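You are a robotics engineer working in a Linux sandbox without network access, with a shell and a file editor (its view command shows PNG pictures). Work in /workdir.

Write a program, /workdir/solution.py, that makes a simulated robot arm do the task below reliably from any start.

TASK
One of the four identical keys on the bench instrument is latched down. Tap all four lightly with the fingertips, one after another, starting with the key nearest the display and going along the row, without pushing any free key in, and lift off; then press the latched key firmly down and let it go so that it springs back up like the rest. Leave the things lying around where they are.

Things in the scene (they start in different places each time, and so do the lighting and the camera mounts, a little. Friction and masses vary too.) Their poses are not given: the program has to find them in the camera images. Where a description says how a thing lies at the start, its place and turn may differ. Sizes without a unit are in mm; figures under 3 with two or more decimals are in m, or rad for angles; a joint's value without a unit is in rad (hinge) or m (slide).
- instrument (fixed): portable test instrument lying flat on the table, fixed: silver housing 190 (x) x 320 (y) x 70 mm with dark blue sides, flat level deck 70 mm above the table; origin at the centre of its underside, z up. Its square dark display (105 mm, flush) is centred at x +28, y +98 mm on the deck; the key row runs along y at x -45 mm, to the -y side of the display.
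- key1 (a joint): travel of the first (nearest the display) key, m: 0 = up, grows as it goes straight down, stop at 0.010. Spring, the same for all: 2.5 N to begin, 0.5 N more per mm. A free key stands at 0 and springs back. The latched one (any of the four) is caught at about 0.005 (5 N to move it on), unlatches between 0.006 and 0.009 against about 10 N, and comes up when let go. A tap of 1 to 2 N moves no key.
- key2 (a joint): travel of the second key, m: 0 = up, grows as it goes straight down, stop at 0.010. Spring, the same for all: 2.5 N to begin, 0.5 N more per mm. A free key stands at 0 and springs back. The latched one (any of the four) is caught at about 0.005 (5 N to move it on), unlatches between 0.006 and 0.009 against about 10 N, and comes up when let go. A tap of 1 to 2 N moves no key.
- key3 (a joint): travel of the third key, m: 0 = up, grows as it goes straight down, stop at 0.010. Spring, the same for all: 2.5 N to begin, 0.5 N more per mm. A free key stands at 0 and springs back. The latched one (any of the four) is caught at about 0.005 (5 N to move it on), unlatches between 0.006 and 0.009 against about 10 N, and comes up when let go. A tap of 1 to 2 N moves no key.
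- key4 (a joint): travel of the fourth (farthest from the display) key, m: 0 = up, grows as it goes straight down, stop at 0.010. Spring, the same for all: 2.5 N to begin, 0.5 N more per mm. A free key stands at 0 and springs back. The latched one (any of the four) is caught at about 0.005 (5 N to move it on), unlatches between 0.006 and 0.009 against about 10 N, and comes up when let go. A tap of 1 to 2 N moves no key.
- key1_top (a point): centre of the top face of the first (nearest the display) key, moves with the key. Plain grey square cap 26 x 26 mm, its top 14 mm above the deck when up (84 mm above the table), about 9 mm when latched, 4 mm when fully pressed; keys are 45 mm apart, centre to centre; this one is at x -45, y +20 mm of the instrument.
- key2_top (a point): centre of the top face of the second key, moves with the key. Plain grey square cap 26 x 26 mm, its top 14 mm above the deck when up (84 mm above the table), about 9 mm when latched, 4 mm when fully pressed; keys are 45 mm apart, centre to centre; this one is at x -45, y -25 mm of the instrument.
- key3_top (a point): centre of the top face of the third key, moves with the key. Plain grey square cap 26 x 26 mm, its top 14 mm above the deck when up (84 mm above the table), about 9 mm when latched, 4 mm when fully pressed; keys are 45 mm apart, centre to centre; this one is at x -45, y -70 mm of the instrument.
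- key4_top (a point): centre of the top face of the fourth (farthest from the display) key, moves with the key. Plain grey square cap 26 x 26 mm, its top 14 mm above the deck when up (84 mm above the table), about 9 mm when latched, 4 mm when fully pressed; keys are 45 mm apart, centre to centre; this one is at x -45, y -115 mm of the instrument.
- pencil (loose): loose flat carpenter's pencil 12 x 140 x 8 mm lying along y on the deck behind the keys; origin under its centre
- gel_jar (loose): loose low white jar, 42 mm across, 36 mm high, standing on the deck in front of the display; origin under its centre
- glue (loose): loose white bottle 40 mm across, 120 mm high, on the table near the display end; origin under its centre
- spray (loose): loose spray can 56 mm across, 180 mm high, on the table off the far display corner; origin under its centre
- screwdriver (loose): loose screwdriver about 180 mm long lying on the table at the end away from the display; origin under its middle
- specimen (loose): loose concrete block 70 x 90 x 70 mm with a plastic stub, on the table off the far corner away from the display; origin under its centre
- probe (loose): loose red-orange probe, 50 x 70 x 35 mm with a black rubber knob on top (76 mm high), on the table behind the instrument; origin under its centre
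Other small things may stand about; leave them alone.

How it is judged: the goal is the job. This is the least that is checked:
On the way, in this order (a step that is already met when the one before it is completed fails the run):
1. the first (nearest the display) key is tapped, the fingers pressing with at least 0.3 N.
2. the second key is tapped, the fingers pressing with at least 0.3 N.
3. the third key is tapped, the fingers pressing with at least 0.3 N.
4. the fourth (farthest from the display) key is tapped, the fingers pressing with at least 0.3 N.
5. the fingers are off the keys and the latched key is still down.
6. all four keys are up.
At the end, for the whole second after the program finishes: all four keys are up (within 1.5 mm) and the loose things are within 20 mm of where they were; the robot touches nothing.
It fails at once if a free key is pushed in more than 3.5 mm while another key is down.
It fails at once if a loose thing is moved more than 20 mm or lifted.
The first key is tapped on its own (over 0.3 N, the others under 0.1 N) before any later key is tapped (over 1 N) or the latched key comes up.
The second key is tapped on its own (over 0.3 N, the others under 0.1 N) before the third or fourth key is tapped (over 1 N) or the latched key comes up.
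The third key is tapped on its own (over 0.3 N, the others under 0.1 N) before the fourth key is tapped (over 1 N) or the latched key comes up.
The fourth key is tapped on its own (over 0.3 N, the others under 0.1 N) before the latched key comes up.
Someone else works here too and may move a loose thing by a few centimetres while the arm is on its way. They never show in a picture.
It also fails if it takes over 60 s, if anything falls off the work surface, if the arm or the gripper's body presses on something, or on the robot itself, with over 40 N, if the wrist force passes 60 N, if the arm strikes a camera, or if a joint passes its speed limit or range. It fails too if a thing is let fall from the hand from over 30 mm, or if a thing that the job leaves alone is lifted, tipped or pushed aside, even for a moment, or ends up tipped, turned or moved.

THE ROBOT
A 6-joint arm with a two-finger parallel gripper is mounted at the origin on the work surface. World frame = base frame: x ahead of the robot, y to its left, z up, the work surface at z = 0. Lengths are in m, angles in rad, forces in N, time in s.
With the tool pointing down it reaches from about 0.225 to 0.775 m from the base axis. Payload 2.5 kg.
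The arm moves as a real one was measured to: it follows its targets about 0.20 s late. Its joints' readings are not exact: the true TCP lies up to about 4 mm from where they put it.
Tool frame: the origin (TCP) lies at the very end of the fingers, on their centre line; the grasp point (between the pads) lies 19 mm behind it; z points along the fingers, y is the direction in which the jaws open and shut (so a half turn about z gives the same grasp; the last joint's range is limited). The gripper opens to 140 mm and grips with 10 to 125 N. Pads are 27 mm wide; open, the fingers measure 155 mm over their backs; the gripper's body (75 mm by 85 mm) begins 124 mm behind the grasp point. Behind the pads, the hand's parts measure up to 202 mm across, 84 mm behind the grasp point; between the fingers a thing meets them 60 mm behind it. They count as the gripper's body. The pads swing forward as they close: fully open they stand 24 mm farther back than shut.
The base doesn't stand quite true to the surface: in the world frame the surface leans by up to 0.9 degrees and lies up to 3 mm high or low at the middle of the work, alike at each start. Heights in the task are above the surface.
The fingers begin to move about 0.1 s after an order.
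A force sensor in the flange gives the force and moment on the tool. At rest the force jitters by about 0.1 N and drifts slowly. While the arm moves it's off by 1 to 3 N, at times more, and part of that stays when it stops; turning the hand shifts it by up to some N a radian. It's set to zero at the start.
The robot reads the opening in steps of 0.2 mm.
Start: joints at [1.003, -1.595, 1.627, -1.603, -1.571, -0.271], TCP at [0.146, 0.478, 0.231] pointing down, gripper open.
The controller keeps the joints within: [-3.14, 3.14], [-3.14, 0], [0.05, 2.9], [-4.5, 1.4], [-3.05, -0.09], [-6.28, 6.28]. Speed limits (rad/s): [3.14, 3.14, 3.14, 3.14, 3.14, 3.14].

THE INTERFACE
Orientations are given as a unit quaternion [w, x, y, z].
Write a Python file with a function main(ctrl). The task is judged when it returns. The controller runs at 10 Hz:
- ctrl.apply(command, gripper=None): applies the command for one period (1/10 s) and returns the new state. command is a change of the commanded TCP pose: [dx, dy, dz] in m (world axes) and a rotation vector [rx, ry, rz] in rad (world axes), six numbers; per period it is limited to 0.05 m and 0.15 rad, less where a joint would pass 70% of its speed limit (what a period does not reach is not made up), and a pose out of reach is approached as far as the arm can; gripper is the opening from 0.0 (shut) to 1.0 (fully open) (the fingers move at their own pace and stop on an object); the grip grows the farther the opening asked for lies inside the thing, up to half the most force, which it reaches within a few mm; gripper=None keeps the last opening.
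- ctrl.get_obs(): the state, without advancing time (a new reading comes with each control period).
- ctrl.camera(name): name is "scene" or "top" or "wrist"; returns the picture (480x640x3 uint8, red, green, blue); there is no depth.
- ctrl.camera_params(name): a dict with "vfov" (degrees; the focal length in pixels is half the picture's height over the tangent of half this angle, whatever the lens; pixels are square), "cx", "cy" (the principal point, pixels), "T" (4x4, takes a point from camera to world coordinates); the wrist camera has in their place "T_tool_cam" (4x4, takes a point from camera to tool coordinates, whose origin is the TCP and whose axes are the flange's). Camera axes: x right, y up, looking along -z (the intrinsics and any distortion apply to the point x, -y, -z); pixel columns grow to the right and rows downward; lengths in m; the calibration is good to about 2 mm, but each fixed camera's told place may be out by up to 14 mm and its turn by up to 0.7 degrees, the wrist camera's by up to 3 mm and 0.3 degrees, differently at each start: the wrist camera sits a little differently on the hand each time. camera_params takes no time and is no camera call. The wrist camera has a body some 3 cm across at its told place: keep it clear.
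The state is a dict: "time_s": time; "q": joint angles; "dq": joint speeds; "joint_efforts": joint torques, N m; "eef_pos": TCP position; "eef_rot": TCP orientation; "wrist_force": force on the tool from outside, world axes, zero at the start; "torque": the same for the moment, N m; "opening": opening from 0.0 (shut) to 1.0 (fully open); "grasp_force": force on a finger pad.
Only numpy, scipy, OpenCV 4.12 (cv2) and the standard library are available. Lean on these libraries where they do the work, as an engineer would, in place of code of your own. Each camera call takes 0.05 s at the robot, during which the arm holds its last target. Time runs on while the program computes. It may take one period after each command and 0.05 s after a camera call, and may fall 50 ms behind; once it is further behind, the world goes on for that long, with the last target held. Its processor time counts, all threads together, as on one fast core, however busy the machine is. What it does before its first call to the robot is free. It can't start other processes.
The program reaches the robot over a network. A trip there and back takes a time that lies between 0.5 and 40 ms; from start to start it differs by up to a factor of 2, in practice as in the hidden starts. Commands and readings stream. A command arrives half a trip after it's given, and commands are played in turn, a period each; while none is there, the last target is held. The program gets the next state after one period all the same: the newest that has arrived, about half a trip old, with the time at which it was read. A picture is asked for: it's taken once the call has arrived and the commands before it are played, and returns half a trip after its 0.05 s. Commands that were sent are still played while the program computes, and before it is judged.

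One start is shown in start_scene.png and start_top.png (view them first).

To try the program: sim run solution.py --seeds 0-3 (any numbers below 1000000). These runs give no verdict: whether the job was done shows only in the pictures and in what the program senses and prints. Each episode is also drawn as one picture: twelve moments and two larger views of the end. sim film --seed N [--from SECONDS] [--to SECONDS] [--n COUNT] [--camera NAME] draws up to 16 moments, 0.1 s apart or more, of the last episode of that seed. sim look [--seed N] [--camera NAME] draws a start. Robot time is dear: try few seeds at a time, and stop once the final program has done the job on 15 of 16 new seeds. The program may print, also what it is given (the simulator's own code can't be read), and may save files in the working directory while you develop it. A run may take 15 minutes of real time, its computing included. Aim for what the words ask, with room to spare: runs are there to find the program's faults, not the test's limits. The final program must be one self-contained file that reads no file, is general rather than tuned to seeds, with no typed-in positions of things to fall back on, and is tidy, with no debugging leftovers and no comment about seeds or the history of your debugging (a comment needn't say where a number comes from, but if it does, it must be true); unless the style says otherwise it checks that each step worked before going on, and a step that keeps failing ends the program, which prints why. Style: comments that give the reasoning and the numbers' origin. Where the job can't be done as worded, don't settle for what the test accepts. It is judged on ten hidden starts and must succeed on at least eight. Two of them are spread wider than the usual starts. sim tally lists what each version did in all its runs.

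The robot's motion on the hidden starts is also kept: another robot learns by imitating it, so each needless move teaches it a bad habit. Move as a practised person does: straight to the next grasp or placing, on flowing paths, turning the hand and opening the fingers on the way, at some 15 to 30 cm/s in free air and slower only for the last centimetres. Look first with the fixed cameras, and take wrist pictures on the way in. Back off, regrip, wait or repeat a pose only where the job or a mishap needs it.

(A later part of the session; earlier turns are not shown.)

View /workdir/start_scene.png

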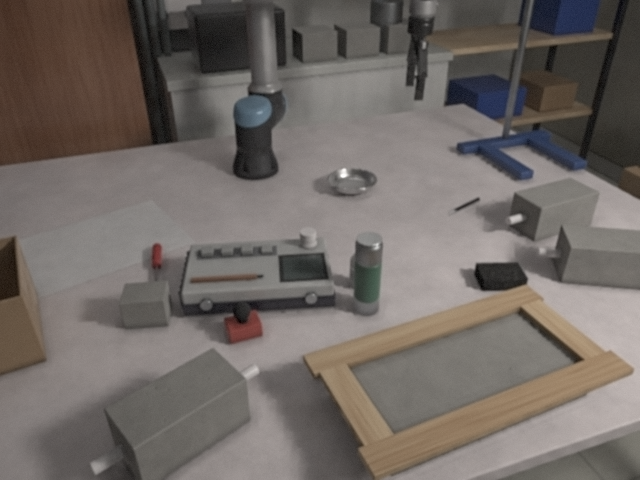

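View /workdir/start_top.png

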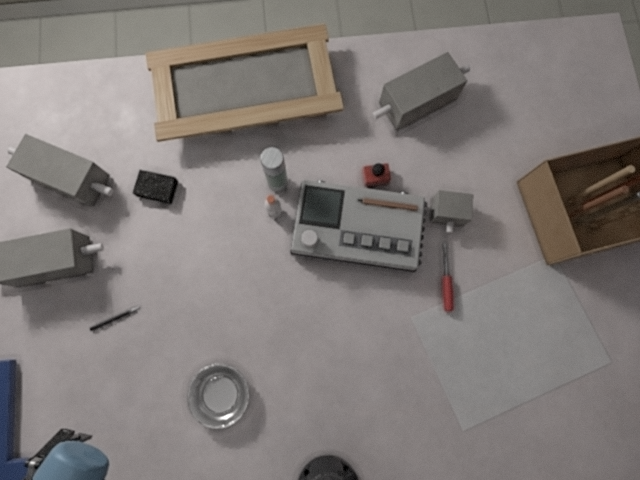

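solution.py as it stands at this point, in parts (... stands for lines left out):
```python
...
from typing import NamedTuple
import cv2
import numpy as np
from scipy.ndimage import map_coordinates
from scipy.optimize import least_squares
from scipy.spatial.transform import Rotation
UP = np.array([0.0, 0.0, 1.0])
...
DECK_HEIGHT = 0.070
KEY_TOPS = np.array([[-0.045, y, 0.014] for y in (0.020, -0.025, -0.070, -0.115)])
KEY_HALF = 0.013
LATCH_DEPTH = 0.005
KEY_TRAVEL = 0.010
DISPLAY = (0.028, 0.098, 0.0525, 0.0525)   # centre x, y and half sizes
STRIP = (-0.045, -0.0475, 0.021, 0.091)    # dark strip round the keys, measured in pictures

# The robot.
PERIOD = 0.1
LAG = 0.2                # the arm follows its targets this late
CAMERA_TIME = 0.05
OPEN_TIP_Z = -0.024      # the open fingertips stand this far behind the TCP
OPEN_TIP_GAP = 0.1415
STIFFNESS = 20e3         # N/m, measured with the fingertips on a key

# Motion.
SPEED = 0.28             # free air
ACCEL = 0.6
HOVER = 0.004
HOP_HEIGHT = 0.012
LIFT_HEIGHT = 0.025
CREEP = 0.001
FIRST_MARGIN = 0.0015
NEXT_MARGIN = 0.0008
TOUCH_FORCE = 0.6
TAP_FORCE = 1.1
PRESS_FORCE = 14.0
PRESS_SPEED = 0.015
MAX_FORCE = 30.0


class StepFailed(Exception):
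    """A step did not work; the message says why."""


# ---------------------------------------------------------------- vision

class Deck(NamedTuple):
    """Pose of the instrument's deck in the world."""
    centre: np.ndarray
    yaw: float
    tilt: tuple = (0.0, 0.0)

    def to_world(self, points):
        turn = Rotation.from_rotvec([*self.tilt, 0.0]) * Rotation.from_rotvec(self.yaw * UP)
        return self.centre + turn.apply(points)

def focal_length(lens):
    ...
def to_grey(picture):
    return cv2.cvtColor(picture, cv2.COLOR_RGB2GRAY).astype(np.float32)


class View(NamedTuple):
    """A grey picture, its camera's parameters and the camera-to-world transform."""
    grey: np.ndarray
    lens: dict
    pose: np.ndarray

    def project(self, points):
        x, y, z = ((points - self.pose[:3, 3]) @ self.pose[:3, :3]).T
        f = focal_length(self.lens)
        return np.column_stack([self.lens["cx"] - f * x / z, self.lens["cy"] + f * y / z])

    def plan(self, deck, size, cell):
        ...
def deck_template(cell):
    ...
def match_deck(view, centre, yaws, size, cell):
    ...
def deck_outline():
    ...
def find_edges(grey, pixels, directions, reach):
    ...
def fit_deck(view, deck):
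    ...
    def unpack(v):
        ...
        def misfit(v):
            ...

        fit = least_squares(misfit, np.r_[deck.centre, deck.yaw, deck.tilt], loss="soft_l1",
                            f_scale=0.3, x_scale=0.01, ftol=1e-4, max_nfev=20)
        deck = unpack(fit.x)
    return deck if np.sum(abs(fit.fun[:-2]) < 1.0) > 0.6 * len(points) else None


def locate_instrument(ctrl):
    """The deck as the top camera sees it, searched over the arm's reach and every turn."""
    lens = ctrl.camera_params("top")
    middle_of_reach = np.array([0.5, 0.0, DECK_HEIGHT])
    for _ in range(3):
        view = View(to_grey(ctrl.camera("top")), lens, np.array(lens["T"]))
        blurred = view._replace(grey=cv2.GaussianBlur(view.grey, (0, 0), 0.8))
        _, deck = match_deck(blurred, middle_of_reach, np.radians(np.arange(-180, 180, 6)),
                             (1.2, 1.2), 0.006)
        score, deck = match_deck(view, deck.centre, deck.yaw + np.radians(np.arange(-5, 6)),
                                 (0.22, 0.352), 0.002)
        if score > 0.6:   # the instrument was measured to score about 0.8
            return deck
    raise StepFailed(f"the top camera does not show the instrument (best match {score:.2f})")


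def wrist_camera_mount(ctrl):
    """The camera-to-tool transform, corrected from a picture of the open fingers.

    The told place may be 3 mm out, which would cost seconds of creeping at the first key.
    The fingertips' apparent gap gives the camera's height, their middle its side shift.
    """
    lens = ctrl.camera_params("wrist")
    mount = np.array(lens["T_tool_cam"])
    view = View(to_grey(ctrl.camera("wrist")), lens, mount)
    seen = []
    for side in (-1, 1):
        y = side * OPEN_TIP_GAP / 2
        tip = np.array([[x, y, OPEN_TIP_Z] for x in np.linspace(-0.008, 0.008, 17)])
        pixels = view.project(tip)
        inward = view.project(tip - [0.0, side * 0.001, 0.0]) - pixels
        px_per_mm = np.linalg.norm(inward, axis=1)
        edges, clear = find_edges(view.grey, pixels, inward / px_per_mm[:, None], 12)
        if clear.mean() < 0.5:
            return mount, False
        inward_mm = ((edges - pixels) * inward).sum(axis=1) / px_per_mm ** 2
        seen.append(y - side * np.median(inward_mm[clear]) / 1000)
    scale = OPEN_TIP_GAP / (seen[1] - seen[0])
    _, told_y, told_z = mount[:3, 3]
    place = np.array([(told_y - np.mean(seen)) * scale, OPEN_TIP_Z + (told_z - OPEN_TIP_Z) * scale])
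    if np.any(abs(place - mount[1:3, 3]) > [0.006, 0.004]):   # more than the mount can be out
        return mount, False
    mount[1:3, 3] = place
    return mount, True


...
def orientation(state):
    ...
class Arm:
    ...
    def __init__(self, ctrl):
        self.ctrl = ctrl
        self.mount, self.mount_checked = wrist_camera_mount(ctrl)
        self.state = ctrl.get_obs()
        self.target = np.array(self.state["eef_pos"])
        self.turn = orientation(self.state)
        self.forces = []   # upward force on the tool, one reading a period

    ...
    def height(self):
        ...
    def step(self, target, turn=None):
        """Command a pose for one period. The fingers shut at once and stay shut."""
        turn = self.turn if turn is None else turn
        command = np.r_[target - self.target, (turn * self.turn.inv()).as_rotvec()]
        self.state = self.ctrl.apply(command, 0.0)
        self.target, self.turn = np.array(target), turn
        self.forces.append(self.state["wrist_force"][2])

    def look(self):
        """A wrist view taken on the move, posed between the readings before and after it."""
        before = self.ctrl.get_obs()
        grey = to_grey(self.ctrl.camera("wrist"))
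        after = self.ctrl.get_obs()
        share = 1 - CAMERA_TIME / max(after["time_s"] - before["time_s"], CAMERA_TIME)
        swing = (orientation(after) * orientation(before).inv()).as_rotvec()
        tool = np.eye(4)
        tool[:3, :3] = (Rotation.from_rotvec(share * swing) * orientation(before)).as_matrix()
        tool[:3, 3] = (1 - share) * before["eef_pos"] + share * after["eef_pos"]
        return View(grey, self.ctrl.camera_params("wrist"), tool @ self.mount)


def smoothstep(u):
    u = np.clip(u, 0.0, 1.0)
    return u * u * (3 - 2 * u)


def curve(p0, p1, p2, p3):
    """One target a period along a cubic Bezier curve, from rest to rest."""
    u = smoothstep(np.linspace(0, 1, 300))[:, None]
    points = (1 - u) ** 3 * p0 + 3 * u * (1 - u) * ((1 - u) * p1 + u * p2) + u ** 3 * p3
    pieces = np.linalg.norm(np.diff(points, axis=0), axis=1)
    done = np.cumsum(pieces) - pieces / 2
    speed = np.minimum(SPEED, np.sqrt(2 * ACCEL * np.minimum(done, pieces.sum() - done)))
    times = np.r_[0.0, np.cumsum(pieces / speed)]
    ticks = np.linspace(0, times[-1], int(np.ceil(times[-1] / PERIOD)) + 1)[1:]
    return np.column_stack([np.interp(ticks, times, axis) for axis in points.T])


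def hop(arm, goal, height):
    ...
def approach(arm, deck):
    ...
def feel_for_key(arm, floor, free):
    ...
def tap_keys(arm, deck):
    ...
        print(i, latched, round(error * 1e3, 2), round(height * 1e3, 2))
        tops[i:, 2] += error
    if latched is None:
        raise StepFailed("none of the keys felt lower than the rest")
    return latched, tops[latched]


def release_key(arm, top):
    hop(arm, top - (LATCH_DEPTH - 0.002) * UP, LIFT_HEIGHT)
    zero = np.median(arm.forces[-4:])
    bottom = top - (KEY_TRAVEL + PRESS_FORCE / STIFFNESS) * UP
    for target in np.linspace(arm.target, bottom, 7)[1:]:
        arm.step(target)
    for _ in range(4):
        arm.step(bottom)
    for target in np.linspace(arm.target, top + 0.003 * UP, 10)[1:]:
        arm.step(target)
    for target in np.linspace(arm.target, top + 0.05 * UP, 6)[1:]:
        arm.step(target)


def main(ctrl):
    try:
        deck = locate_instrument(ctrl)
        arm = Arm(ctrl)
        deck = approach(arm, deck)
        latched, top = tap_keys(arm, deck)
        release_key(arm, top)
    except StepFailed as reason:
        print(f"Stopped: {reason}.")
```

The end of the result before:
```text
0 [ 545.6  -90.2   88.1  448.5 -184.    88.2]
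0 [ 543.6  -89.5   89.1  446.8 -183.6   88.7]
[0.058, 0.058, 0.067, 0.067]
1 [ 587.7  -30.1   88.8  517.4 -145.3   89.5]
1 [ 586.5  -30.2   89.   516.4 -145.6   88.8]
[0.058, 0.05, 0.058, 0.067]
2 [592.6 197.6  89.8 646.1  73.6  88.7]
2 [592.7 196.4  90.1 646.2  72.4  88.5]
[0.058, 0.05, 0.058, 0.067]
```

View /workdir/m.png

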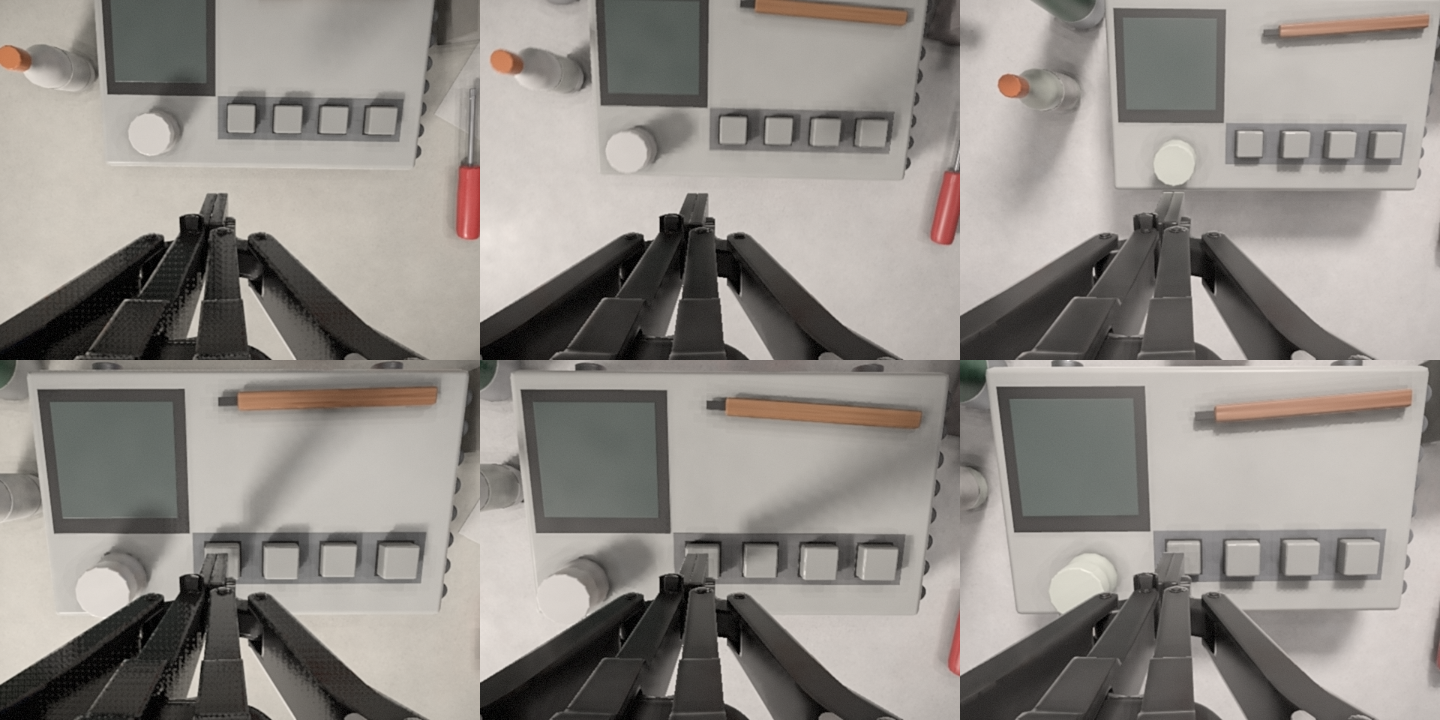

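```bash
cd /workdir; cat > edit.py <<'E'
s=open('solution.py').read()
a=s.index('# The robot.');b=s.index('class StepFailed')
s=s[:a]+'''# The robot.
PERIOD = 0.1
CAMERA_TIME = 0.05
OPEN_TIP_Z = -0.024      # the open fingertips stand this far behind the TCP
OPEN_TIP_GAP = 0.1415    # their mean gap as measured in wrist pictures (nominally 0.140)
STIFFNESS = 20e3         # N/m, measured with the fingertips on a key

# Free motion.
SPEED = 0.28
ACCEL = 0.6
TURN_RATE = 1.3          # rad/s, under the controller's limit of 1.5
HOVER = 0.006            # the approach ends above the worst height error of a wrist picture
HOP_HEIGHT = 0.012       # from key to key; clears the free keys even from the latched one
LIFT_HEIGHT = 0.025      # a plain lift-off between tapping and pressing
LEAVE_HEIGHT = 0.050     # the last lift ends above the jar, the tallest thing on the deck

# Touch. At 20 N/mm a creep of 1 mm/s adds 2 N a period, so a tap is stopped at about the
# 2.5 N at which a free key begins to give. That pace is kept only within a margin of a
# height at which the key may stand.
CREEP = 0.001
SEEK = 0.007             # between such heights; with the arm's lag it stops within 2 mm
SEEN_MARGIN = 0.0008     # height from the close wrist picture and a corrected camera mount
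ROUGH_MARGIN = 0.004     # lacking either: 3 mm for the mount and 1 mm for the picture
FELT_MARGIN = 0.0006     # height carried over from the tap on the neighbouring key
TOUCH_FORCE = 0.6        # 3 times the force noise measured while creeping
MOVING_FORCE = 1.5       # the same when faster: over that noise, under a key's 2.5 N
TAP_FORCE = 1.6          # within the 1 to 2 N that move no key
HELD_FORCE = 1.0         # a tap counts once this much is read while it is held
PRESS_FORCE = 15.0       # the latch lets go against about 10 N
PRESS_SPEED = 0.012      # 1.2 mm a reading, so the key's return can be followed
MAX_FORCE = 30.0         # twice the press and half the wrist's limit: something is in the way


'''+s[b:]
s=s.replace('''    The fingertips' apparent gap gives the camera's height, their middle its side shift.
''','''    The fingertips' apparent gap gives the camera's height, their middle its side shift.
    Also returns whether the correction could be made.
''').replace('mount_checked','mount_corrected')
s=s.replace('''        self.forces.append(self.state["wrist_force"][2])
''','''        self.forces.append(self.state["wrist_force"][2])
        force = np.linalg.norm(self.state["wrist_force"])
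        backing_off = command[2] > 0 and np.allclose(command[:2], 0.0)
        if force > MAX_FORCE and not backing_off:
            raise StepFailed(f"the hand met something with {force:.0f} N")
''').replace('''        share = 1 - CAMERA''','''        # The picture is taken CAMERA_TIME before the later reading.
        share = 1 - CAMERA''')
s=s[:s.index('def curve(')]+'''def bezier(p0, p1, p2, p3, count):
    """`count` + 1 points along a cubic Bezier curve, closer together towards its ends."""
    u = smoothstep(np.linspace(0, 1, count + 1))[:, None]
    return (1 - u) ** 3 * p0 + 3 * u * (1 - u) * ((1 - u) * p1 + u * p2) + u ** 3 * p3


def pace(points, top_speed):
    """One target a period along `points`, from rest to `top_speed` and back to rest."""
    pieces = np.linalg.norm(np.diff(points, axis=0), axis=1)
    done = np.cumsum(pieces) - pieces / 2
    speed = np.minimum(top_speed, np.sqrt(2 * ACCEL * np.minimum(done, pieces.sum() - done)))
    times = np.r_[0.0, np.cumsum(pieces / speed)]
    ticks = np.linspace(0, times[-1], int(np.ceil(times[-1] / PERIOD)) + 1)[1:]
    return np.column_stack([np.interp(ticks, times, axis) for axis in points.T])


def hop(arm, goal, height):
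    """Arc over to `goal`, leaving and arriving vertically so that no key is brushed."""
    rise = UP * height * 4 / 3   # the curve reaches 3/4 of its handles' height
    # This peaks at about 15 cm/s to the next key and 28 cm/s along the whole row.
    duration = 0.55 + 4 * np.linalg.norm(goal - arm.target)
    path = bezier(arm.target, arm.target + rise, goal + rise, goal, round(duration / PERIOD))
    for target in path[1:]:
        arm.step(target)


def line(start, goal, speed):
    """One target a period along a straight line."""
    count = int(np.ceil(np.linalg.norm(goal - start) / (speed * PERIOD)))
    return np.linspace(start, goal, count + 1)[1:]


def leave(arm):
    """Lift straight up, clear of the keys."""
    start = arm.target
    for share in smoothstep(np.linspace(0, 1, 6)[1:]):
        arm.step(start + share * LEAVE_HEIGHT * UP)


# ---------------------------------------------------------------- the job

def approach(arm, deck):
    """Sweep to just above the first key, taking two wrist pictures on the way.

    Returns the four key tops, as if all were up, and how far their height may be out.
    """
    start, start_turn = arm.target, arm.turn
    goal = deck.to_world(KEY_TOPS[0]) + HOVER * UP
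    # Fingers down and square to the keys, with the wrist camera on the display's side.
    swing = (Rotation.from_euler("xz", [np.pi, deck.yaw]) * start_turn.inv()).as_rotvec()
    turn_time = 1.5 * np.linalg.norm(swing) / TURN_RATE   # a smoothstep peaks at 1.5 x its mean
    # The start height clears the spray can by 50 mm. The curve keeps nearly that height until
    # it is over the deck and ends vertically, so it misses the can, the glue and the jar
    # even if they have been moved by a few centimetres.
    corner = np.r_[goal[:2], start[2]]
    speed = min(SPEED, np.linalg.norm(corner - start) / (turn_time + PERIOD))
    path = pace(bezier(start, start + 0.9 * (corner - start), corner, goal, 300), speed)
    # From 15 mm short of the key, still some 10 cm up, the wrist camera has the deck in view.
    in_view = int(np.argmax(np.linalg.norm((path - goal)[:, :2], axis=1) < 0.015))

    seen = None
    for i in range(len(path)):
        turned = smoothstep((i + 1) / max(in_view, 1))
        arm.step(path[i], Rotation.from_rotvec(turned * swing) * start_turn)
        if i < in_view or seen is not None:
            continue
        # The top camera may be 30 mm out (14 mm, and 0.7 degrees at 1.2 m): search 40 mm.
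        view = arm.look()
        _, rough = match_deck(view, deck.centre, [deck.yaw], (0.26, 0.392), 0.002)
        seen = fit_deck(view, rough)
        if seen is not None:
            # Blend the correction in over three periods, while still above the jar.
            error = seen.to_world(KEY_TOPS[0]) + HOVER * UP - goal
            path[i:] += smoothstep(np.arange(len(path) - i) / 3)[:, None] * error
        elif path[i + 1][2] < goal[2] + LIFT_HEIGHT:
            raise StepFailed("the wrist camera does not show the instrument where expected")

    # The arm is now close and slow, so this picture gives the height best.
    close = fit_deck(arm.look(), seen)
    if close is None:
        return seen.to_world(KEY_TOPS), ROUGH_MARGIN
    return close.to_world(KEY_TOPS), SEEN_MARGIN if arm.mount_corrected else ROUGH_MARGIN


def tap(arm, levels, margin):
    """Go down to a light touch, creeping near `levels`; returns its height, or None."""
    # The sensor's zero shifts with every move, so it is taken from the last free readings.
    free = arm.forces[-3:]
    while arm.height > min(levels) - margin - 0.002:
        ahead = [level for level in levels if arm.height > level - margin]
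        room = arm.target[2] - (max(ahead) + margin) if ahead else 0.0
        zero, previous = np.median(free[-6:]), arm.height
        arm.step(arm.target - np.clip(room, CREEP * PERIOD, SEEK * PERIOD) * UP)
        creeping = previous - arm.height < 2.5 * CREEP * PERIOD
        if arm.forces[-1] - zero > (TOUCH_FORCE if creeping else MOVING_FORCE):
            # The target runs ahead of the lagging arm: take it back to where it gives the
            # tap's force. A real touch lasts for two more readings, noise does not.
            height = arm.height
            for _ in range(2):
                arm.step(np.r_[arm.target[:2], height - TAP_FORCE / STIFFNESS])
            if np.mean(arm.forces[-2:]) - zero > (HELD_FORCE if creeping else MOVING_FORCE):
                return height
        free.append(arm.forces[-1])
    return None


def tap_keys(arm, tops, margin):
    """Tap the keys in order; returns the latched one's index and its top if it were up."""
    offsets = []   # felt height less seen height, key by key
    level = 0.0    # the offset that a free key is expected to have
    for i, top in enumerate(tops):
        if i and np.ptp(offsets) > LATCH_DEPTH / 2:
            depths = [0.0]                # the latched key has been met already
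        elif i == len(tops) - 1:
            depths = [LATCH_DEPTH]        # the other three were level, so this is it
        else:
            depths = [0.0, LATCH_DEPTH]
        levels = top[2] + level - np.array(depths)
        above = np.r_[top[:2], levels[0] + margin]
        if i:
            hop(arm, above, HOP_HEIGHT)
        else:
            arm.step(above)
        height = tap(arm, levels, margin)
        if height is None:
            raise StepFailed(f"key {i + 1} was not felt where it was seen")
        offsets.append(height - top[2])
        # A key that may be the latched one is taken to be so: the next search then starts
        # high, which can't push a key in.
        low = offsets[-1] < level - min(LATCH_DEPTH / 2, LATCH_DEPTH - margin)
        level = offsets[-1] + (LATCH_DEPTH if low else 0.0)
        margin = FELT_MARGIN

    latched = int(np.argmin(offsets))
    others = np.delete(offsets, latched)
    if others.min() - offsets[latched] < LATCH_DEPTH / 2:
        raise StepFailed("no single key felt lower than the rest")
    return latched, tops[latched] + (offsets[latched] + LATCH_DEPTH) * UP


def release_key(arm, top):
    """Lift off, press the latched key home and let it rise under the fingers to `top`."""
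    hop(arm, top - (LATCH_DEPTH - 0.003) * UP, LIFT_HEIGHT)
    zero = np.median(arm.forces[-5:])
    for attempt in range(3):
        # Aiming past the key's stop by force / stiffness loads it with that force.
        # A repeat goes 0.3 mm (6 N) further.
        bottom = top - (KEY_TRAVEL + PRESS_FORCE / STIFFNESS + 0.0003 * attempt) * UP
        for target in line(arm.target, bottom, PRESS_SPEED):
            arm.step(target)
        for _ in range(3):   # the arm lags by two periods and needs one more to settle
            arm.step(bottom)

        # A freed key pushes on the fingers all the way up; a latched one stays 5 mm down.
        followed_to = bottom[2]
        for target in line(bottom, top + 0.003 * UP, PRESS_SPEED):
            arm.step(target)
            if arm.forces[-1] - zero > MOVING_FORCE:
                followed_to = arm.height
        if followed_to > top[2] - LATCH_DEPTH / 2:
            return
    raise StepFailed("the latched key stayed down after three presses")


def main(ctrl):
    arm = Arm(ctrl)
    start_height = arm.height
    try:
        tops, margin = approach(arm, locate_instrument(ctrl))
        latched, top = tap_keys(arm, tops, margin)
        release_key(arm, top)
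        print(f"Tapped all four keys; key {latched + 1} was latched and has come up.")
    except StepFailed as reason:
        print(f"Stopped: {reason}.")
    if arm.height < start_height - LEAVE_HEIGHT:
        leave(arm)
'''
open('solution.py','w').write(s)
E
python3 edit.py
cat > wrap.txt <<'E'

_main=main
def main(ctrl):
    import pickle,os
    L=dict(log=[],pics=[],touch=[],fits=[],wp=ctrl.camera_params('wrist'))
    class C:
        get_obs=staticmethod(ctrl.get_obs);camera_params=staticmethod(ctrl.camera_params)
        def apply(s,c,g=None):
            o=ctrl.apply(c,g);L['log'].append((c,o));return o
        def camera(s,n):
            b=ctrl.get_obs();im=ctrl.camera(n);L['pics'].append((n,b,im,ctrl.get_obs(),len(L['log'])));return im
    G=globals();f0=G['tap'];f1=G['release_key']
    def f(arm,lv,m):
        n=len(arm.forces);h=f0(arm,lv,m);F=np.array(arm.forces)
        holds=sum(abs(c[2])<1e-9 for c,o in L['log'][n:])
        print('m',m,'err',((h-lv)*1e3).round(2),'n',len(F)-n,'holds',holds,'F',(F[-4:]-np.median(F[-9:-3])).round(1));return h
    def g(arm,top):
        f1(arm,top);print(' '.join('%.1f:%.1f'%((top[2]-o['eef_pos'][2])*1e3,o['wrist_force'][2]) for c,o in L['log'][-20:]))
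    G['tap']=f;G['release_key']=g
    try:_main(C())
    finally:
        G['tap']=f0;G['release_key']=f1
        pickle.dump(L,open('runs/r%d.pkl'%int(L['pics'][1][2].sum()),'wb'))
E
cat solution.py wrap.txt > dev.py; sim run dev.py --seeds 4-9
```

```text
seed 4: ran (16.61 s, 0.07 s of it while the program computed)
  peaks (forces smoothed over 0.04 s; joint_speed as a share of its limit): {'wrist_N': 11.73, 'joint_speed': 0.2}
  printed:
    m 0.0008 err [-1.01  3.99] n 22 holds 1 F [0.  0.8 2.4 2.2]
    m 0.0006 err [-4.74  0.26] n 28 holds 1 F [0.3 1.8 2.8 2.1]
    m 0.0006 err [0.24] n 8 holds 1 F [0.1 1.1 2.4 2.1]
    m 0.0006 err [0.31] n 8 holds 1 F [0.2 2.1 2.5 2.5]
    4.1:0.3 5.2:5.5 6.2:5.5 7.2:7.9 8.3:8.6 9.3:8.8 9.9:8.7 10.2:10.8 10.2:9.8 9.9:7.4 9.1:6.8 8.0:6.4 7.0:5.7 5.9:5.2 4.7:4.1 3.6:3.7 2.5:3.6 1.4:2.8 0.2:2.1 -0.8:-0.1
    Tapped all four keys; key 2 was latched and has come up.
seed 5: ran (14.09 s, 0.05 s of it while the program computed)
  peaks (forces smoothed over 0.04 s; joint_speed as a share of its limit): {'wrist_N': 13.42, 'joint_speed': 0.21}
  printed:
    m 0.0008 err [-0.65  4.35] n 19 holds 1 F [0.5 1.7 2.2 2.3]
    m 0.0006 err [0.07 5.07] n 9 holds 1 F [0.  1.  2.3 2.4]
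    m 0.0006 err [0.11 5.11] n 9 holds 1 F [0.2 1.8 2.3 2.5]
    m 0.0006 err [0.2] n 8 holds 1 F [0.  1.2 2.6 2.7]
    4.0:0.2 5.2:5.2 6.2:5.5 7.2:7.6 8.3:8.5 9.4:9.0 10.0:9.2 10.2:12.5 10.2:11.4 9.9:7.2 9.1:6.7 8.1:6.3 7.0:5.6 5.9:5.3 4.8:4.4 3.6:4.1 2.5:3.4 1.4:2.6 0.3:2.3 -0.8:-0.4
    Tapped all four keys; key 4 was latched and has come up.
seed 6: ran (16.91 s, 0.07 s of it while the program computed)
  peaks (forces smoothed over 0.04 s; joint_speed as a share of its limit): {'wrist_N': 14.57, 'joint_speed': 0.26}
  printed:
    m 0.0008 err [-0.96  4.04] n 21 holds 1 F [0.  0.7 2.5 2.5]
    m 0.0006 err [-4.74  0.26] n 27 holds 1 F [0.1 0.8 2.  2.2]
    m 0.0006 err [0.2] n 8 holds 1 F [0.1 0.9 2.4 2.6]
    m 0.0006 err [0.21] n 8 holds 1 F [-0.   2.1  2.6  2.4]
    4.1:-0.1 5.2:5.1 6.3:5.3 7.3:7.7 8.4:8.3 9.4:8.6 10.0:9.2 10.2:13.5 10.2:12.2 10.0:7.5 9.1:7.1 8.1:6.4 7.0:5.6 5.9:5.2 4.8:4.5 3.7:4.4 2.6:3.6 1.4:3.3 0.3:2.4 -0.8:-0.1
    Tapped all four keys; key 2 was latched and has come up.
seed 7: ran (17.01 s, 0.07 s of it while the program computed)
  peaks (forces smoothed over 0.04 s; joint_speed as a share of its limit): {'wrist_N': 10.36, 'joint_speed': 0.19}
  printed:
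    m 0.0008 err [-5.56 -0.56] n 42 holds 1 F [0.2 1.4 2.  1.6]
    m 0.0006 err [0.08 5.08] n 10 holds 1 F [0.4 1.8 2.1 2.3]
    m 0.0006 err [0.17] n 9 holds 1 F [0.1 1.7 2.4 2.3]
    m 0.0006 err [0.15] n 9 holds 1 F [0.3 1.9 2.5 2.5]
    4.1:0.4 5.2:5.2 6.2:5.8 7.2:7.8 8.3:8.1 9.3:8.8 9.9:8.7 10.2:9.0 10.2:8.6 9.8:7.3 9.1:6.8 8.0:6.3 6.9:5.4 5.8:4.7 4.7:4.2 3.6:4.0 2.5:3.4 1.3:2.5 0.2:2.2 -0.8:-0.4
    Tapped all four keys; key 1 was latched and has come up.
seed 8: ran (16.33 s, 0.07 s of it while the program computed)
  peaks (forces smoothed over 0.04 s; joint_speed as a share of its limit): {'wrist_N': 10.75, 'joint_speed': 0.19}
  printed:
    m 0.0008 err [-0.34  4.66] n 16 holds 1 F [0.  1.1 2.2 1.5]
    m 0.0006 err [0.15 5.15] n 9 holds 1 F [0.2 1.2 2.  1.9]
    m 0.0006 err [-4.85  0.15] n 29 holds 1 F [-0.1  1.3  2.4  1.7]
    m 0.0006 err [0.2] n 9 holds 1 F [0.1 0.7 1.8 1. ]
    4.0:0.2 5.2:5.1 6.2:5.7 7.2:7.4 8.2:7.8 9.2:8.1 9.9:8.5 10.1:8.8 10.2:8.8 9.8:6.9 9.0:7.0 8.0:5.9 6.9:5.5 5.8:5.0 4.7:4.6 3.6:3.9 2.5:2.9 1.3:2.7 0.2:1.9 -0.8:-0.5
    Tapped all four keys; key 3 was latched and has come up.
seed 9: ran (14.45 s)
  peaks (forces smoothed over 0.04 s; joint_speed as a share of its limit): {'wrist_N': 12.44, 'joint_speed': 0.25}
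  printed:
    m 0.0008 err [-0.18  4.82] n 14 holds 1 F [0.1 0.6 2.1 1.7]
    m 0.0006 err [0.05 5.05] n 10 holds 1 F [0.5 2.3 2.3 2.5]
    m 0.0006 err [0.16 5.16] n 9 holds 1 F [0.3 2.2 2.3 2.4]
    m 0.0006 err [0.23] n 8 holds 1 F [-0.1  1.2  2.6  2.3]
    3.9:-0.0 5.2:5.2 6.2:5.3 7.3:7.2 8.3:8.3 9.3:8.4 10.0:8.9 10.2:11.4 10.2:10.8 9.9:7.2 9.1:6.5 8.1:5.8 7.0:5.3 5.9:4.6 4.8:4.3 3.7:3.4 2.5:3.1 1.4:2.5 0.3:2.0 -0.8:-0.6
    Tapped all four keys; key 4 was latched and has come up.
seed 4 drawn, picture: /workdir/pics/film_22_4.png
seed 5 drawn, picture: /workdir/pics/film_22_5.png
seed 6 drawn, picture: /workdir/pics/film_22_6.png
seed 7 drawn, picture: /workdir/pics/film_22_7.png
seed 8 drawn, picture: /workdir/pics/film_22_8.png
seed 9 drawn, picture: /workdir/pics/film_22_9.png
6 run
```

```bash
cd /workdir; cat > off.py <<'E'
import pickle,glob,numpy as np,solution as S
from solution import *
np.set_printoptions(suppress=True,linewidth=200,precision=2)
Ls=[pickle.load(open(f,'rb')) for f in sorted(glob.glob('runs/r*.pkl'))]
K=[0]
def project(self,points):
    x,y,z=((points-self.pose[:3,3])@self.pose[:3,:3]).T
    f=focal_length(self.lens)*(1+K[0]*(x*x+y*y)/z/z)
    return np.column_stack([self.lens["cx"]-f*x/z,self.lens["cy"]+f*y/z])
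View.project=project
ls=S.least_squares;R=[]
def l2(*a,**k):
    r=ls(*a,**k);R.append(np.median(abs(r.fun)));return r
S.least_squares=l2
class C:
    def __init__(s,L,i):s.L=L;s.p=L['pics'][i];s.o=s.p[1]
    def get_obs(s):return s.o
    def camera(s,n):s.o=s.p[3];return s.p[2]
    def camera_params(s,n):return s.L['wp']
for k in(-.04,-.03,-.02,-.01,0,.01,.02):
    K[0]=k;E=[];r=[]
    for L in Ls:
        arm=Arm(C(L,0));arm.ctrl=C(L,-1);v=arm.look()
        lg=L['log'];n=L['pics'][-1][4]
        T=np.array([lg[i-2][1]['eef_pos'] for i in range(n,len(lg)) if abs(lg[i][0][2])<1e-9][:4])
        d=T[0]-T[3];yaw=np.arctan2(-d[0],d[1]);T[T[:,2].argmin(),2]+=.005
        D=fit_deck(v,Deck(T[0]-Deck(np.zeros(3),yaw).to_world(KEY_TOPS[0]),yaw))
        e=(T-D.to_world(KEY_TOPS))[:,2]*1e3;E.append(np.r_[e[0],np.diff(e)]);r.append(R[-1])
    print(k,np.mean(E,0),np.std(E,0),round(np.mean(r),3))
E
python3 off.py
```

```text
-0.04 [-2.45  0.42  0.44  0.49] [0.28 0.1  0.05 0.05] 0.208
-0.03 [-1.98  0.35  0.38  0.43] [0.28 0.09 0.04 0.05] 0.189
-0.02 [-1.5   0.28  0.31  0.35] [0.27 0.09 0.04 0.05] 0.161
-0.01 [-1.04  0.21  0.24  0.29] [0.28 0.09 0.04 0.05] 0.139
0 [-0.62  0.14  0.17  0.22] [0.3  0.09 0.04 0.05] 0.116
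0.01 [-0.22  0.07  0.1   0.15] [0.3  0.09 0.04 0.05] 0.117
0.02 [0.18 0.01 0.03 0.08] [0.3  0.09 0.04 0.05] 0.134
```

```bash
cd /workdir; cat > edit.py <<'E'
s=open('solution.py').read()
def rep(a,b):
    global s
    assert s.count(a)==1,a
    s=s.replace(a,b)
rep('STIFFNESS = 20e3','WRIST_RADIAL = 0.015     # lens distortion, fitted so that seen and felt key heights agree\nSTIFFNESS = 20e3')
rep('''    pose: np.ndarray
''','''    pose: np.ndarray
    radial: float = 0.0
''')
rep('f = focal_length(self.lens)\n','f = focal_length(self.lens) * (1 + self.radial * (x * x + y * y) / (z * z))\n')
rep('lens, mount)','lens, mount, WRIST_RADIAL)')
rep('tool @ self.mount)','tool @ self.mount, WRIST_RADIAL)')
rep('''At 20 N/mm a creep of 1 mm/s adds 2 N a period, so a tap is stopped at about the
# 2.5 N at which a free key begins to give. That pace is kept only within a margin of a
# height at which the key may stand.
CREEP = 0.001''','''At 20 N/mm a creep of 0.7 mm/s adds 1.4 N a period, so a tap is stopped at about
# 2 N, short of the 2.5 N at which a free key gives. That pace is kept only within a margin
# of a height at which the key may stand.
CREEP = 0.0007''')
rep('FELT_MARGIN = 0.0006','FELT_MARGIN = 0.0004')
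open('solution.py','w').write(s)
E
python3 edit.py; cat solution.py wrap.txt > dev.py; sim run dev.py --seeds 20-23
```

```text
seed 20: ran (17.37 s, 0.11 s of it while the program computed)
  peaks (forces smoothed over 0.04 s; joint_speed as a share of its limit): {'wrist_N': 9.55, 'joint_speed': 0.21}
  printed:
    m 0.0008 err [-0.41  4.59] n 22 holds 1 F [-0.   0.6  1.2  0.9]
    m 0.0004 err [0.15 5.15] n 9 holds 1 F [0.  0.7 1.4 0.8]
    m 0.0004 err [-4.83  0.17] n 27 holds 1 F [0.  0.9 1.4 1. ]
    m 0.0004 err [0.1] n 9 holds 1 F [0.1 1.  1.6 1.5]
    3.9:0.4 5.2:5.0 6.1:5.4 7.1:7.6 8.1:7.7 9.1:8.4 9.7:8.5 10.0:8.8 10.1:8.5 9.7:7.4 8.9:7.1 7.9:6.5 6.8:5.7 5.7:5.1 4.6:4.6 3.5:4.2 2.4:3.2 1.3:3.1 0.2:2.4 -0.8:-0.1
    Tapped all four keys; key 3 was latched and has come up.
seed 21: ran (17.51 s, 0.07 s of it while the program computed)
  peaks (forces smoothed over 0.04 s; joint_speed as a share of its limit): {'wrist_N': 12.05, 'joint_speed': 0.2}
  printed:
    m 0.0008 err [-1.2  3.8] n 30 holds 1 F [-0.1  2.3  2.3  2.1]
    m 0.0004 err [0.17 5.17] n 8 holds 1 F [0.  0.8 1.6 1.5]
    m 0.0004 err [-4.95  0.05] n 29 holds 1 F [0.2 0.7 1.3 1.4]
    m 0.0004 err [-0.] n 10 holds 1 F [-0.   0.9  1.7  1.7]
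    4.0:0.1 5.2:5.1 6.2:5.7 7.2:7.9 8.3:8.5 9.3:9.0 9.9:9.3 10.2:10.9 10.2:10.2 9.9:7.1 9.1:7.0 8.0:6.5 7.0:5.7 5.8:4.9 4.7:4.4 3.6:3.6 2.5:3.3 1.4:2.9 0.2:1.9 -0.8:0.1
    Tapped all four keys; key 3 was latched and has come up.
seed 22: ran (19.31 s, 0.07 s of it while the program computed)
  peaks (forces smoothed over 0.04 s; joint_speed as a share of its limit): {'wrist_N': 11.61, 'joint_speed': 0.22}
  printed:
    m 0.0008 err [-5.29 -0.29] n 50 holds 1 F [0.6 1.2 2.3 2. ]
    m 0.0004 err [0.02 5.02] n 10 holds 1 F [0.  0.9 1.9 1.2]
    m 0.0004 err [-0.] n 10 holds 1 F [-0.   0.8  1.3  1.4]
    m 0.0004 err [0.02] n 15 holds 3 F [0.1 0.3 0.6 0.6]
    4.1:0.5 5.2:5.3 6.2:5.7 7.2:7.9 8.3:8.2 9.3:8.6 9.9:8.6 10.2:10.4 10.1:9.4 9.9:7.2 9.0:7.1 8.0:6.4 6.9:5.8 5.8:4.8 4.7:4.3 3.6:3.9 2.5:3.5 1.4:2.8 0.3:1.9 -0.8:-0.3
    Tapped all four keys; key 1 was latched and has come up.
seed 23: ran (17.61 s, 0.07 s of it while the program computed)
  peaks (forces smoothed over 0.04 s; joint_speed as a share of its limit): {'wrist_N': 12.34, 'joint_speed': 0.22}
  printed:
    m 0.0008 err [-0.58  4.42] n 24 holds 1 F [0.5 1.1 2.  1.8]
    m 0.0004 err [-0.03  4.97] n 10 holds 1 F [0.  0.6 1.7 1.9]
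    m 0.0004 err [-4.92  0.08] n 29 holds 1 F [0.  0.7 1.7 1.5]
    m 0.0004 err [-0.05] n 11 holds 1 F [-0.2  0.9  1.7  1.4]
    4.0:0.2 5.2:5.4 6.2:5.4 7.2:7.6 8.3:8.3 9.3:8.6 9.9:8.9 10.2:11.2 10.2:10.5 9.9:7.1 9.1:7.1 8.1:6.3 7.0:5.6 5.9:4.9 4.8:4.3 3.6:4.2 2.5:3.5 1.3:2.8 0.2:1.9 -0.8:-0.3
    Tapped all four keys; key 3 was latched and has come up.
seed 20 drawn, picture: /workdir/pics/film_26_20.png
seed 21 drawn, picture: /workdir/pics/film_26_21.png
seed 22 drawn, picture: /workdir/pics/film_26_22.png
seed 23 drawn, picture: /workdir/pics/film_26_23.png
4 run
```

```bash
cd /workdir; cat > off2.py <<'E'
import pickle,glob,numpy as np
from solution import *
np.set_printoptions(suppress=True,linewidth=200,precision=2)
class C:
    def __init__(s,L,i):s.L=L;s.p=L['pics'][i];s.o=s.p[1]
    def get_obs(s):return s.o
    def camera(s,n):s.o=s.p[3];return s.p[2]
    def camera_params(s,n):return s.L['wp']
V=[]
for f in sorted(glob.glob('runs/r*.pkl')):
    L=pickle.load(open(f,'rb'));arm=Arm(C(L,0));arm.ctrl=C(L,-1);v=arm.look()
    lg=L['log'];n=L['pics'][-1][4]
    H=[i for i in range(n,len(lg)) if abs(lg[i][0][2])<1e-9]
    if len(H)>8: print([(round(o['eef_pos'][2]*1e3,2).item(),round(o['wrist_force'][2],1).item()) for c,o in lg[H[3]-9:H[5]+2]])
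    T=np.array([lg[i-2][1]['eef_pos'] for i in H[:4]])
    d=T[0]-T[3];yaw=np.arctan2(-d[0],d[1]);k=T[:,2].argmin();T[k,2]+=.005
    V.append((k,v,fit_deck(v,Deck(T[0]-Deck(np.zeros(3),yaw).to_world(KEY_TOPS[0]),yaw))))
for r,k in enumerate([2,1,0]):
    L=pickle.load(open('runs/%03d.pkl'%r,'rb'));arm=Arm(C(L,0));arm.ctrl=C(L,-1);v=arm.look();V.append((k,v,fit_deck(v,Deck(*L['fits'][-1]))))
log,pics,wp,o,a=pickle.load(open('probe.pkl','rb'));L=dict(wp=wp,pics=[('w',)+pics[5]]);arm.ctrl=C(L,0);arm.mount=wp['T_tool_cam'];v=arm.look();V.append((2,v,fit_deck(v,Deck(np.array([.5096,-.028,.078]),-.1354))))
I=[]
for k,v,D in V:
    out=[]
    for side in (1,-1):
      o=[]
      for top in KEY_TOPS:
        P=D.to_world(top+[[side*KEY_HALF,y,0] for y in np.linspace(-.008,.008,9)])
        u=v.project(P);w=v.project(P-.001*UP)-u
        n=v.project(D.to_world(top+[[side*(KEY_HALF-.001),y,0] for y in np.linspace(-.008,.008,9)]))-u;n/=np.linalg.norm(n,axis=1,keepdims=True)
        e,c=find_edges(v.grey,u+2.5*w,n,4)
        o.append(np.median(((e-u)*n).sum(1)/(w*n).sum(1)) if c.mean()>.5 else np.nan)
      out.append(np.array(o))
    print(k,*out)
    I.append(v.plan(D._replace(centre=D.to_world([-.045,-.0475,.014])),(.05,.19),.0004)[::-1])
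cv2.imwrite('m.png',np.hstack(I))
E
python3 off2.py
```

View /workdir/m.png

```text
[(95.29, 0.1), (92.08, -0.3), (90.23, 0.0), (89.44, 0.3), (89.11, 0.3), (88.98, 0.1), (88.9, 0.3), (88.8, 0.8), (88.71, 1.2), (88.75, 1.0), (88.79, 1.1), (88.76, 1.3), (88.78, 1.2), (88.75, 1.4), (88.71, 1.7), (88.74, 1.7), (88.83, 0.2)]
3 [11.55 11.42 12.33 13.94] [4.28 2.9  2.8  8.64]
1 [10.37  0.18 -5.61 -6.26] [ nan 5.7  0.81 0.67]
2 [ 0.63 10.47  7.75 12.68] [0.05 2.6  7.09 2.34]
2 [ 0.27  8.79 10.47 12.34] [-0.12  2.33  8.14  2.16]
2 [-0.72  0.68  3.99 -2.05] [2.81 1.62 6.67 1.53]
1 [1.35 8.75 1.45 4.72] [-3.74   nan  2.26  2.01]
3 [9.54 9.48 0.42 8.19] [-1.56  2.54  2.14  7.74]
0 [6.29 2.92 2.7  1.51] [-3.08  1.18  2.42  2.25]
0 [11.27 10.81 -1.13 -5.97] [0.57 1.41 1.48 1.67]
2 [10.77 10.39  3.92 -0.12] [-2.17  1.82  7.05  1.72]
2 [11.05 10.68  0.9  12.44] [5.34 1.12 6.37 1.01]
1 [10.16  9.81 -1.06 -4.96] [-4.02  6.21  1.62  1.83]
0 [11.48 11.7  12.38 14.22] [7.59 3.25 3.75 4.17]
2 [1.97 9.6  7.32 3.49] [7.95  nan 7.35 2.27]
[ WARN:0@0.691] global loadsave.cpp:1063 imwrite_ Unsupported depth image for selected encoder is fallbacked to CV_8U.
```

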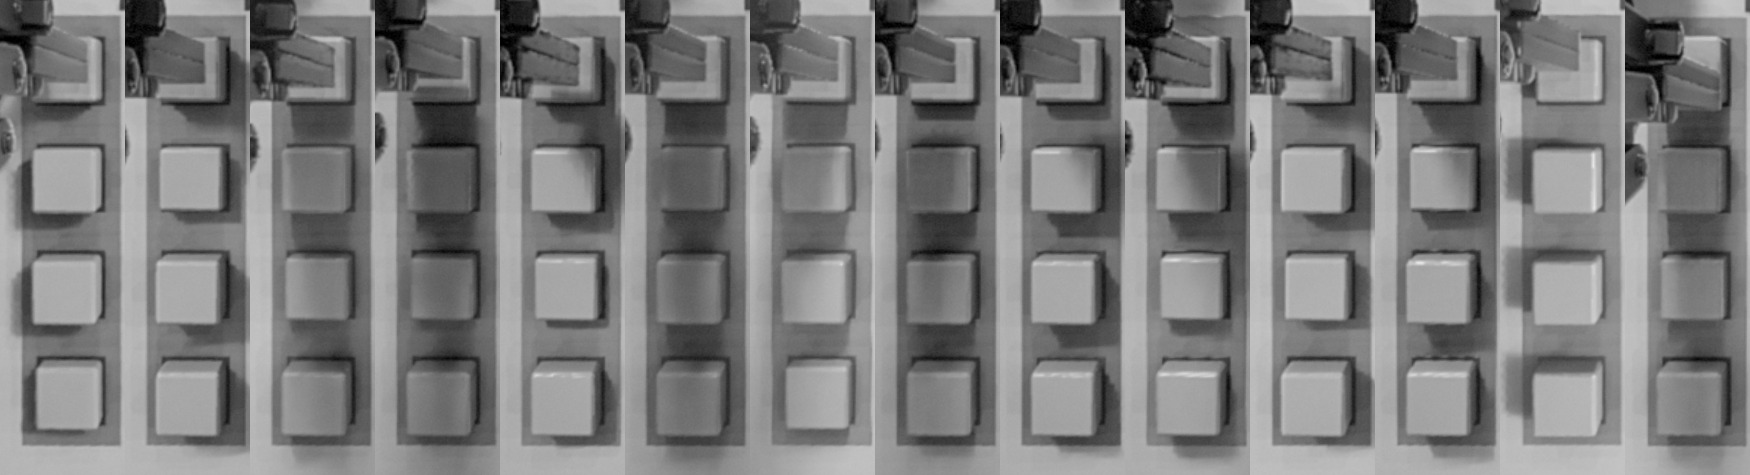

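```bash
cd /workdir; cat > edit.py <<'E'
s=open('solution.py').read()
def rep(a,b):
    global s
    assert s.count(a)==1,a
    s=s.replace(a,b)
rep('0.1415    # their mean gap as measured in wrist pictures (nominally 0.140)','0.1413    # their gap (nominally 0.140), calibrated against felt key heights')
rep('SEEN_MARGIN = 0.0008 ','SEEN_MARGIN = 0.001  ')
rep('TAP_FORCE = 1.6 ','TAP_FORCE = 1.9 ')
rep('HELD_FORCE = 1.0','HELD_FORCE = 0.9')
rep('''def locate_instrument(''','''def spot_latched_key(view, deck):
    """The index of the key that looks latched from just above the first; None if unclear."""
    # The camera looks across the row at a slant, so a low cap's far edge shifts by some 3 px.
    edge = np.array([[-KEY_HALF, y, 0.0] for y in np.linspace(-0.008, 0.008, 9)])
    sunk = {}   # in latch depths; the first key is behind the fingers
    for i in (1, 2, 3):
        points = KEY_TOPS[i] + edge
        high = view.project(deck.to_world(points))
        drop = view.project(deck.to_world(points - LATCH_DEPTH * UP)) - high
        inward = view.project(deck.to_world(points + [0.001, 0.0, 0.0])) - high
        inward /= np.linalg.norm(inward, axis=1, keepdims=True)
        found, clear = find_edges(view.grey, high + drop / 2, inward, 4)
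        if clear.mean() > 0.5:   # a cap in deep shadow shows no edge
            shares = ((found - high) * inward).sum(axis=1) / (drop * inward).sum(axis=1)
            sunk[i] = np.median(shares[clear])
    if len(sunk) < 2:
        return None
    spread = max(sunk.values()) - min(sunk.values())
    if spread > 2 / 3:
        return max(sunk, key=sunk.get)
    return 0 if len(sunk) == 3 and spread < 1 / 3 else None


def locate_instrument(''')
rep('''Returns the four key tops, as if all were up, and how far their height may be out.''','''Returns the four key tops as if all were up, how far their height may be out, and the
    key that looks latched, if any.''')
rep('''    close = fit_deck(arm.look(), seen)
''','''    view = arm.look()
    close = fit_deck(view, seen)
''')
rep('''KEY_TOPS), ROUGH_MARGIN
    return close.to_world(KEY_TOPS), SEEN_MARGIN if arm.mount_corrected else ROUGH_MARGIN
''','''KEY_TOPS), ROUGH_MARGIN, None
    margin = SEEN_MARGIN if arm.mount_corrected else ROUGH_MARGIN
    return close.to_world(KEY_TOPS), margin, spot_latched_key(view, close)
''')
rep('''                return height
        free.append''','''                return height
        else:
            free.append''')
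rep('def tap_keys(arm, tops, margin)','def tap_keys(arm, tops, margin, looks_latched)')
rep('''levels[0] + margin]
''','''levels[0] + margin]
        if i == looks_latched:
            # No creeping at a free key's height, but it is still passed feeling for contact.
            levels = levels[-1:]
''')
rep('tops, margin = approach','tops, margin, looks_latched = approach')
rep('= tap_keys(arm, tops, margin)','= tap_keys(arm, tops, margin, looks_latched)')
open('solution.py','w').write(s)
E
python3 edit.py; sed -i '/^I=\[\]/,$d' off2.py; echo 'print([(int(k),spot_latched_key(v,D)) for k,v,D in V])' >> off2.py; python3 off2.py | tail -1
cat solution.py wrap.txt > dev.py; sim run dev.py --seeds 100-105
```

```text
[(3, 3), (1, 1), (2, 2), (2, 2), (2, 2), (1, None), (3, 3), (0, 0), (0, 0), (2, 2), (2, 2), (1, 1), (0, 0), (2, 2)]
seed 100: ran (14.51 s, 0.07 s of it while the program computed)
  peaks (forces smoothed over 0.04 s; joint_speed as a share of its limit): {'wrist_N': 9.9, 'joint_speed': 0.2}
  printed:
    m 0.001 err [1.16 6.16] n 6 holds 1 F [0.  2.2 2.3 2.1]
    m 0.0004 err [0.12 5.12] n 9 holds 1 F [0.  1.1 1.8 1.2]
    m 0.0004 err [0.06] n 17 holds 1 F [0.  0.9 1.4 1.3]
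    m 0.0004 err [0.04] n 10 holds 1 F [0.3 0.9 1.8 1.5]
    4.0:0.3 5.2:5.1 6.1:5.9 7.2:8.1 8.2:8.6 9.2:8.8 9.9:9.0 10.1:9.2 10.1:8.6 9.8:7.0 9.0:6.7 8.0:6.0 6.9:5.7 5.8:4.8 4.7:4.5 3.6:4.1 2.5:3.9 1.3:2.8 0.2:2.3 -0.8:-0.1
    Tapped all four keys; key 3 was latched and has come up.
seed 101: ran (14.53 s, 0.07 s of it while the program computed)
  peaks (forces smoothed over 0.04 s; joint_speed as a share of its limit): {'wrist_N': 14.06, 'joint_speed': 0.23}
  printed:
    m 0.001 err [0.43 5.43] n 12 holds 1 F [0.2 0.7 1.4 1.8]
    m 0.0004 err [0.06 5.06] n 9 holds 1 F [0.  0.9 1.8 2.1]
    m 0.0004 err [0.12] n 16 holds 1 F [-0.2  0.7  1.8  1.9]
    m 0.0004 err [0.03] n 10 holds 1 F [0.6 2.2 2.  2.1]
    4.0:-0.1 5.2:5.3 6.2:5.4 7.3:7.8 8.3:8.2 9.4:8.7 10.0:9.2 10.2:12.6 10.2:12.0 9.9:7.6 9.1:6.9 8.1:6.6 7.0:5.7 5.9:5.0 4.8:4.4 3.7:3.9 2.5:3.2 1.4:2.8 0.3:2.1 -0.8:-0.0
    Tapped all four keys; key 3 was latched and has come up.
seed 102: ran (15.3 s, 0.06 s of it while the program computed)
  peaks (forces smoothed over 0.04 s; joint_speed as a share of its limit): {'wrist_N': 13.52, 'joint_speed': 0.21}
  printed:
    m 0.001 err [-0.83  4.17] n 30 holds 1 F [0.1 0.9 1.7 2.1]
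    m 0.0004 err [0.08 5.08] n 9 holds 1 F [0.1 1.3 2.1 2.3]
    m 0.0004 err [0.08 5.08] n 9 holds 1 F [-0.   1.2  2.1  2.1]
    m 0.0004 err [0.17] n 8 holds 1 F [0.  0.9 2.1 1.9]
    3.9:-0.1 5.2:5.3 6.2:5.7 7.3:7.7 8.3:8.1 9.4:8.7 10.0:9.0 10.2:12.3 10.2:11.7 9.9:7.4 9.1:7.0 8.1:6.4 7.0:5.8 5.9:5.3 4.8:4.4 3.7:3.7 2.5:3.5 1.4:3.1 0.3:1.8 -0.8:-0.1
    Tapped all four keys; key 4 was latched and has come up.
seed 103: ran (15.44 s, 0.09 s of it while the program computed)
  peaks (forces smoothed over 0.04 s; joint_speed as a share of its limit): {'wrist_N': 9.6, 'joint_speed': 0.22}
  printed:
    m 0.001 err [-0.12  4.88] n 20 holds 1 F [0.1 0.7 1.3 1.6]
    m 0.0004 err [0.07 5.07] n 9 holds 1 F [0.1 0.9 1.2 1.1]
    m 0.0004 err [0.06 5.06] n 10 holds 1 F [0.2 0.9 1.6 1.3]
    m 0.0004 err [0.13] n 9 holds 1 F [0.1 0.9 1.4 1.1]
    4.0:0.1 5.2:4.6 6.1:5.5 7.0:7.1 8.1:8.0 9.1:8.2 9.7:8.6 10.0:8.8 10.0:8.2 9.7:6.9 8.9:6.4 7.9:5.8 6.8:5.3 5.7:4.7 4.6:4.0 3.5:3.6 2.4:3.2 1.3:2.6 0.2:2.0 -0.8:-0.4
    Tapped all four keys; key 4 was latched and has come up.
seed 104: ran (17.63 s, 0.1 s of it while the program computed)
  peaks (forces smoothed over 0.04 s; joint_speed as a share of its limit): {'wrist_N': 11.78, 'joint_speed': 0.2}
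  printed:
    m 0.001 err [-0.59] n 35 holds 1 F [0.1 1.1 1.8 1.9]
    m 0.0004 err [-0.12  4.88] n 12 holds 1 F [-0.1  0.9  1.6  1.5]
    m 0.0004 err [-0.13] n 12 holds 1 F [0.4 1.6 2.2 2.2]
    m 0.0004 err [-0.07] n 11 holds 1 F [0.2 1.4 2.1 2.2]
    4.1:0.1 5.2:5.6 6.2:5.8 7.2:7.9 8.3:8.2 9.3:8.7 9.9:8.8 10.2:10.8 10.1:10.1 9.9:7.3 9.1:7.0 8.0:6.2 7.0:5.9 5.8:5.2 4.7:4.6 3.6:3.6 2.5:3.4 1.4:3.0 0.2:2.2 -0.8:0.0
    Tapped all four keys; key 1 was latched and has come up.
seed 105: ran (13.72 s, 0.06 s of it while the program computed)
  peaks (forces smoothed over 0.04 s; joint_speed as a share of its limit): {'wrist_N': 11.93, 'joint_speed': 0.18}
  printed:
    m 0.001 err [1.01] n 13 holds 1 F [-0.2  1.9  2.6  2.5]
    m 0.0004 err [0.16 5.16] n 8 holds 1 F [0.1 0.9 1.7 1.8]
    m 0.0004 err [0.14] n 8 holds 1 F [0.  1.  2.2 2. ]
    m 0.0004 err [0.16] n 8 holds 1 F [0.1 1.7 2.3 2.5]
    4.1:0.1 5.2:5.1 6.2:5.8 7.2:7.8 8.2:8.1 9.3:8.8 9.9:9.2 10.2:10.7 10.2:10.2 9.9:7.3 9.0:6.7 8.0:6.2 6.9:5.4 5.8:5.2 4.7:4.8 3.6:4.0 2.5:3.7 1.4:2.8 0.3:2.1 -0.8:-0.5
    Tapped all four keys; key 1 was latched and has come up.
seed 100 drawn, picture: /workdir/pics/film_32_100.png
seed 101 drawn, picture: /workdir/pics/film_32_101.png
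seed 102 drawn, picture: /workdir/pics/film_32_102.png
seed 103 drawn, picture: /workdir/pics/film_32_103.png
seed 104 drawn, picture: /workdir/pics/film_32_104.png
seed 105 drawn, picture: /workdir/pics/film_32_105.png
6 run
```

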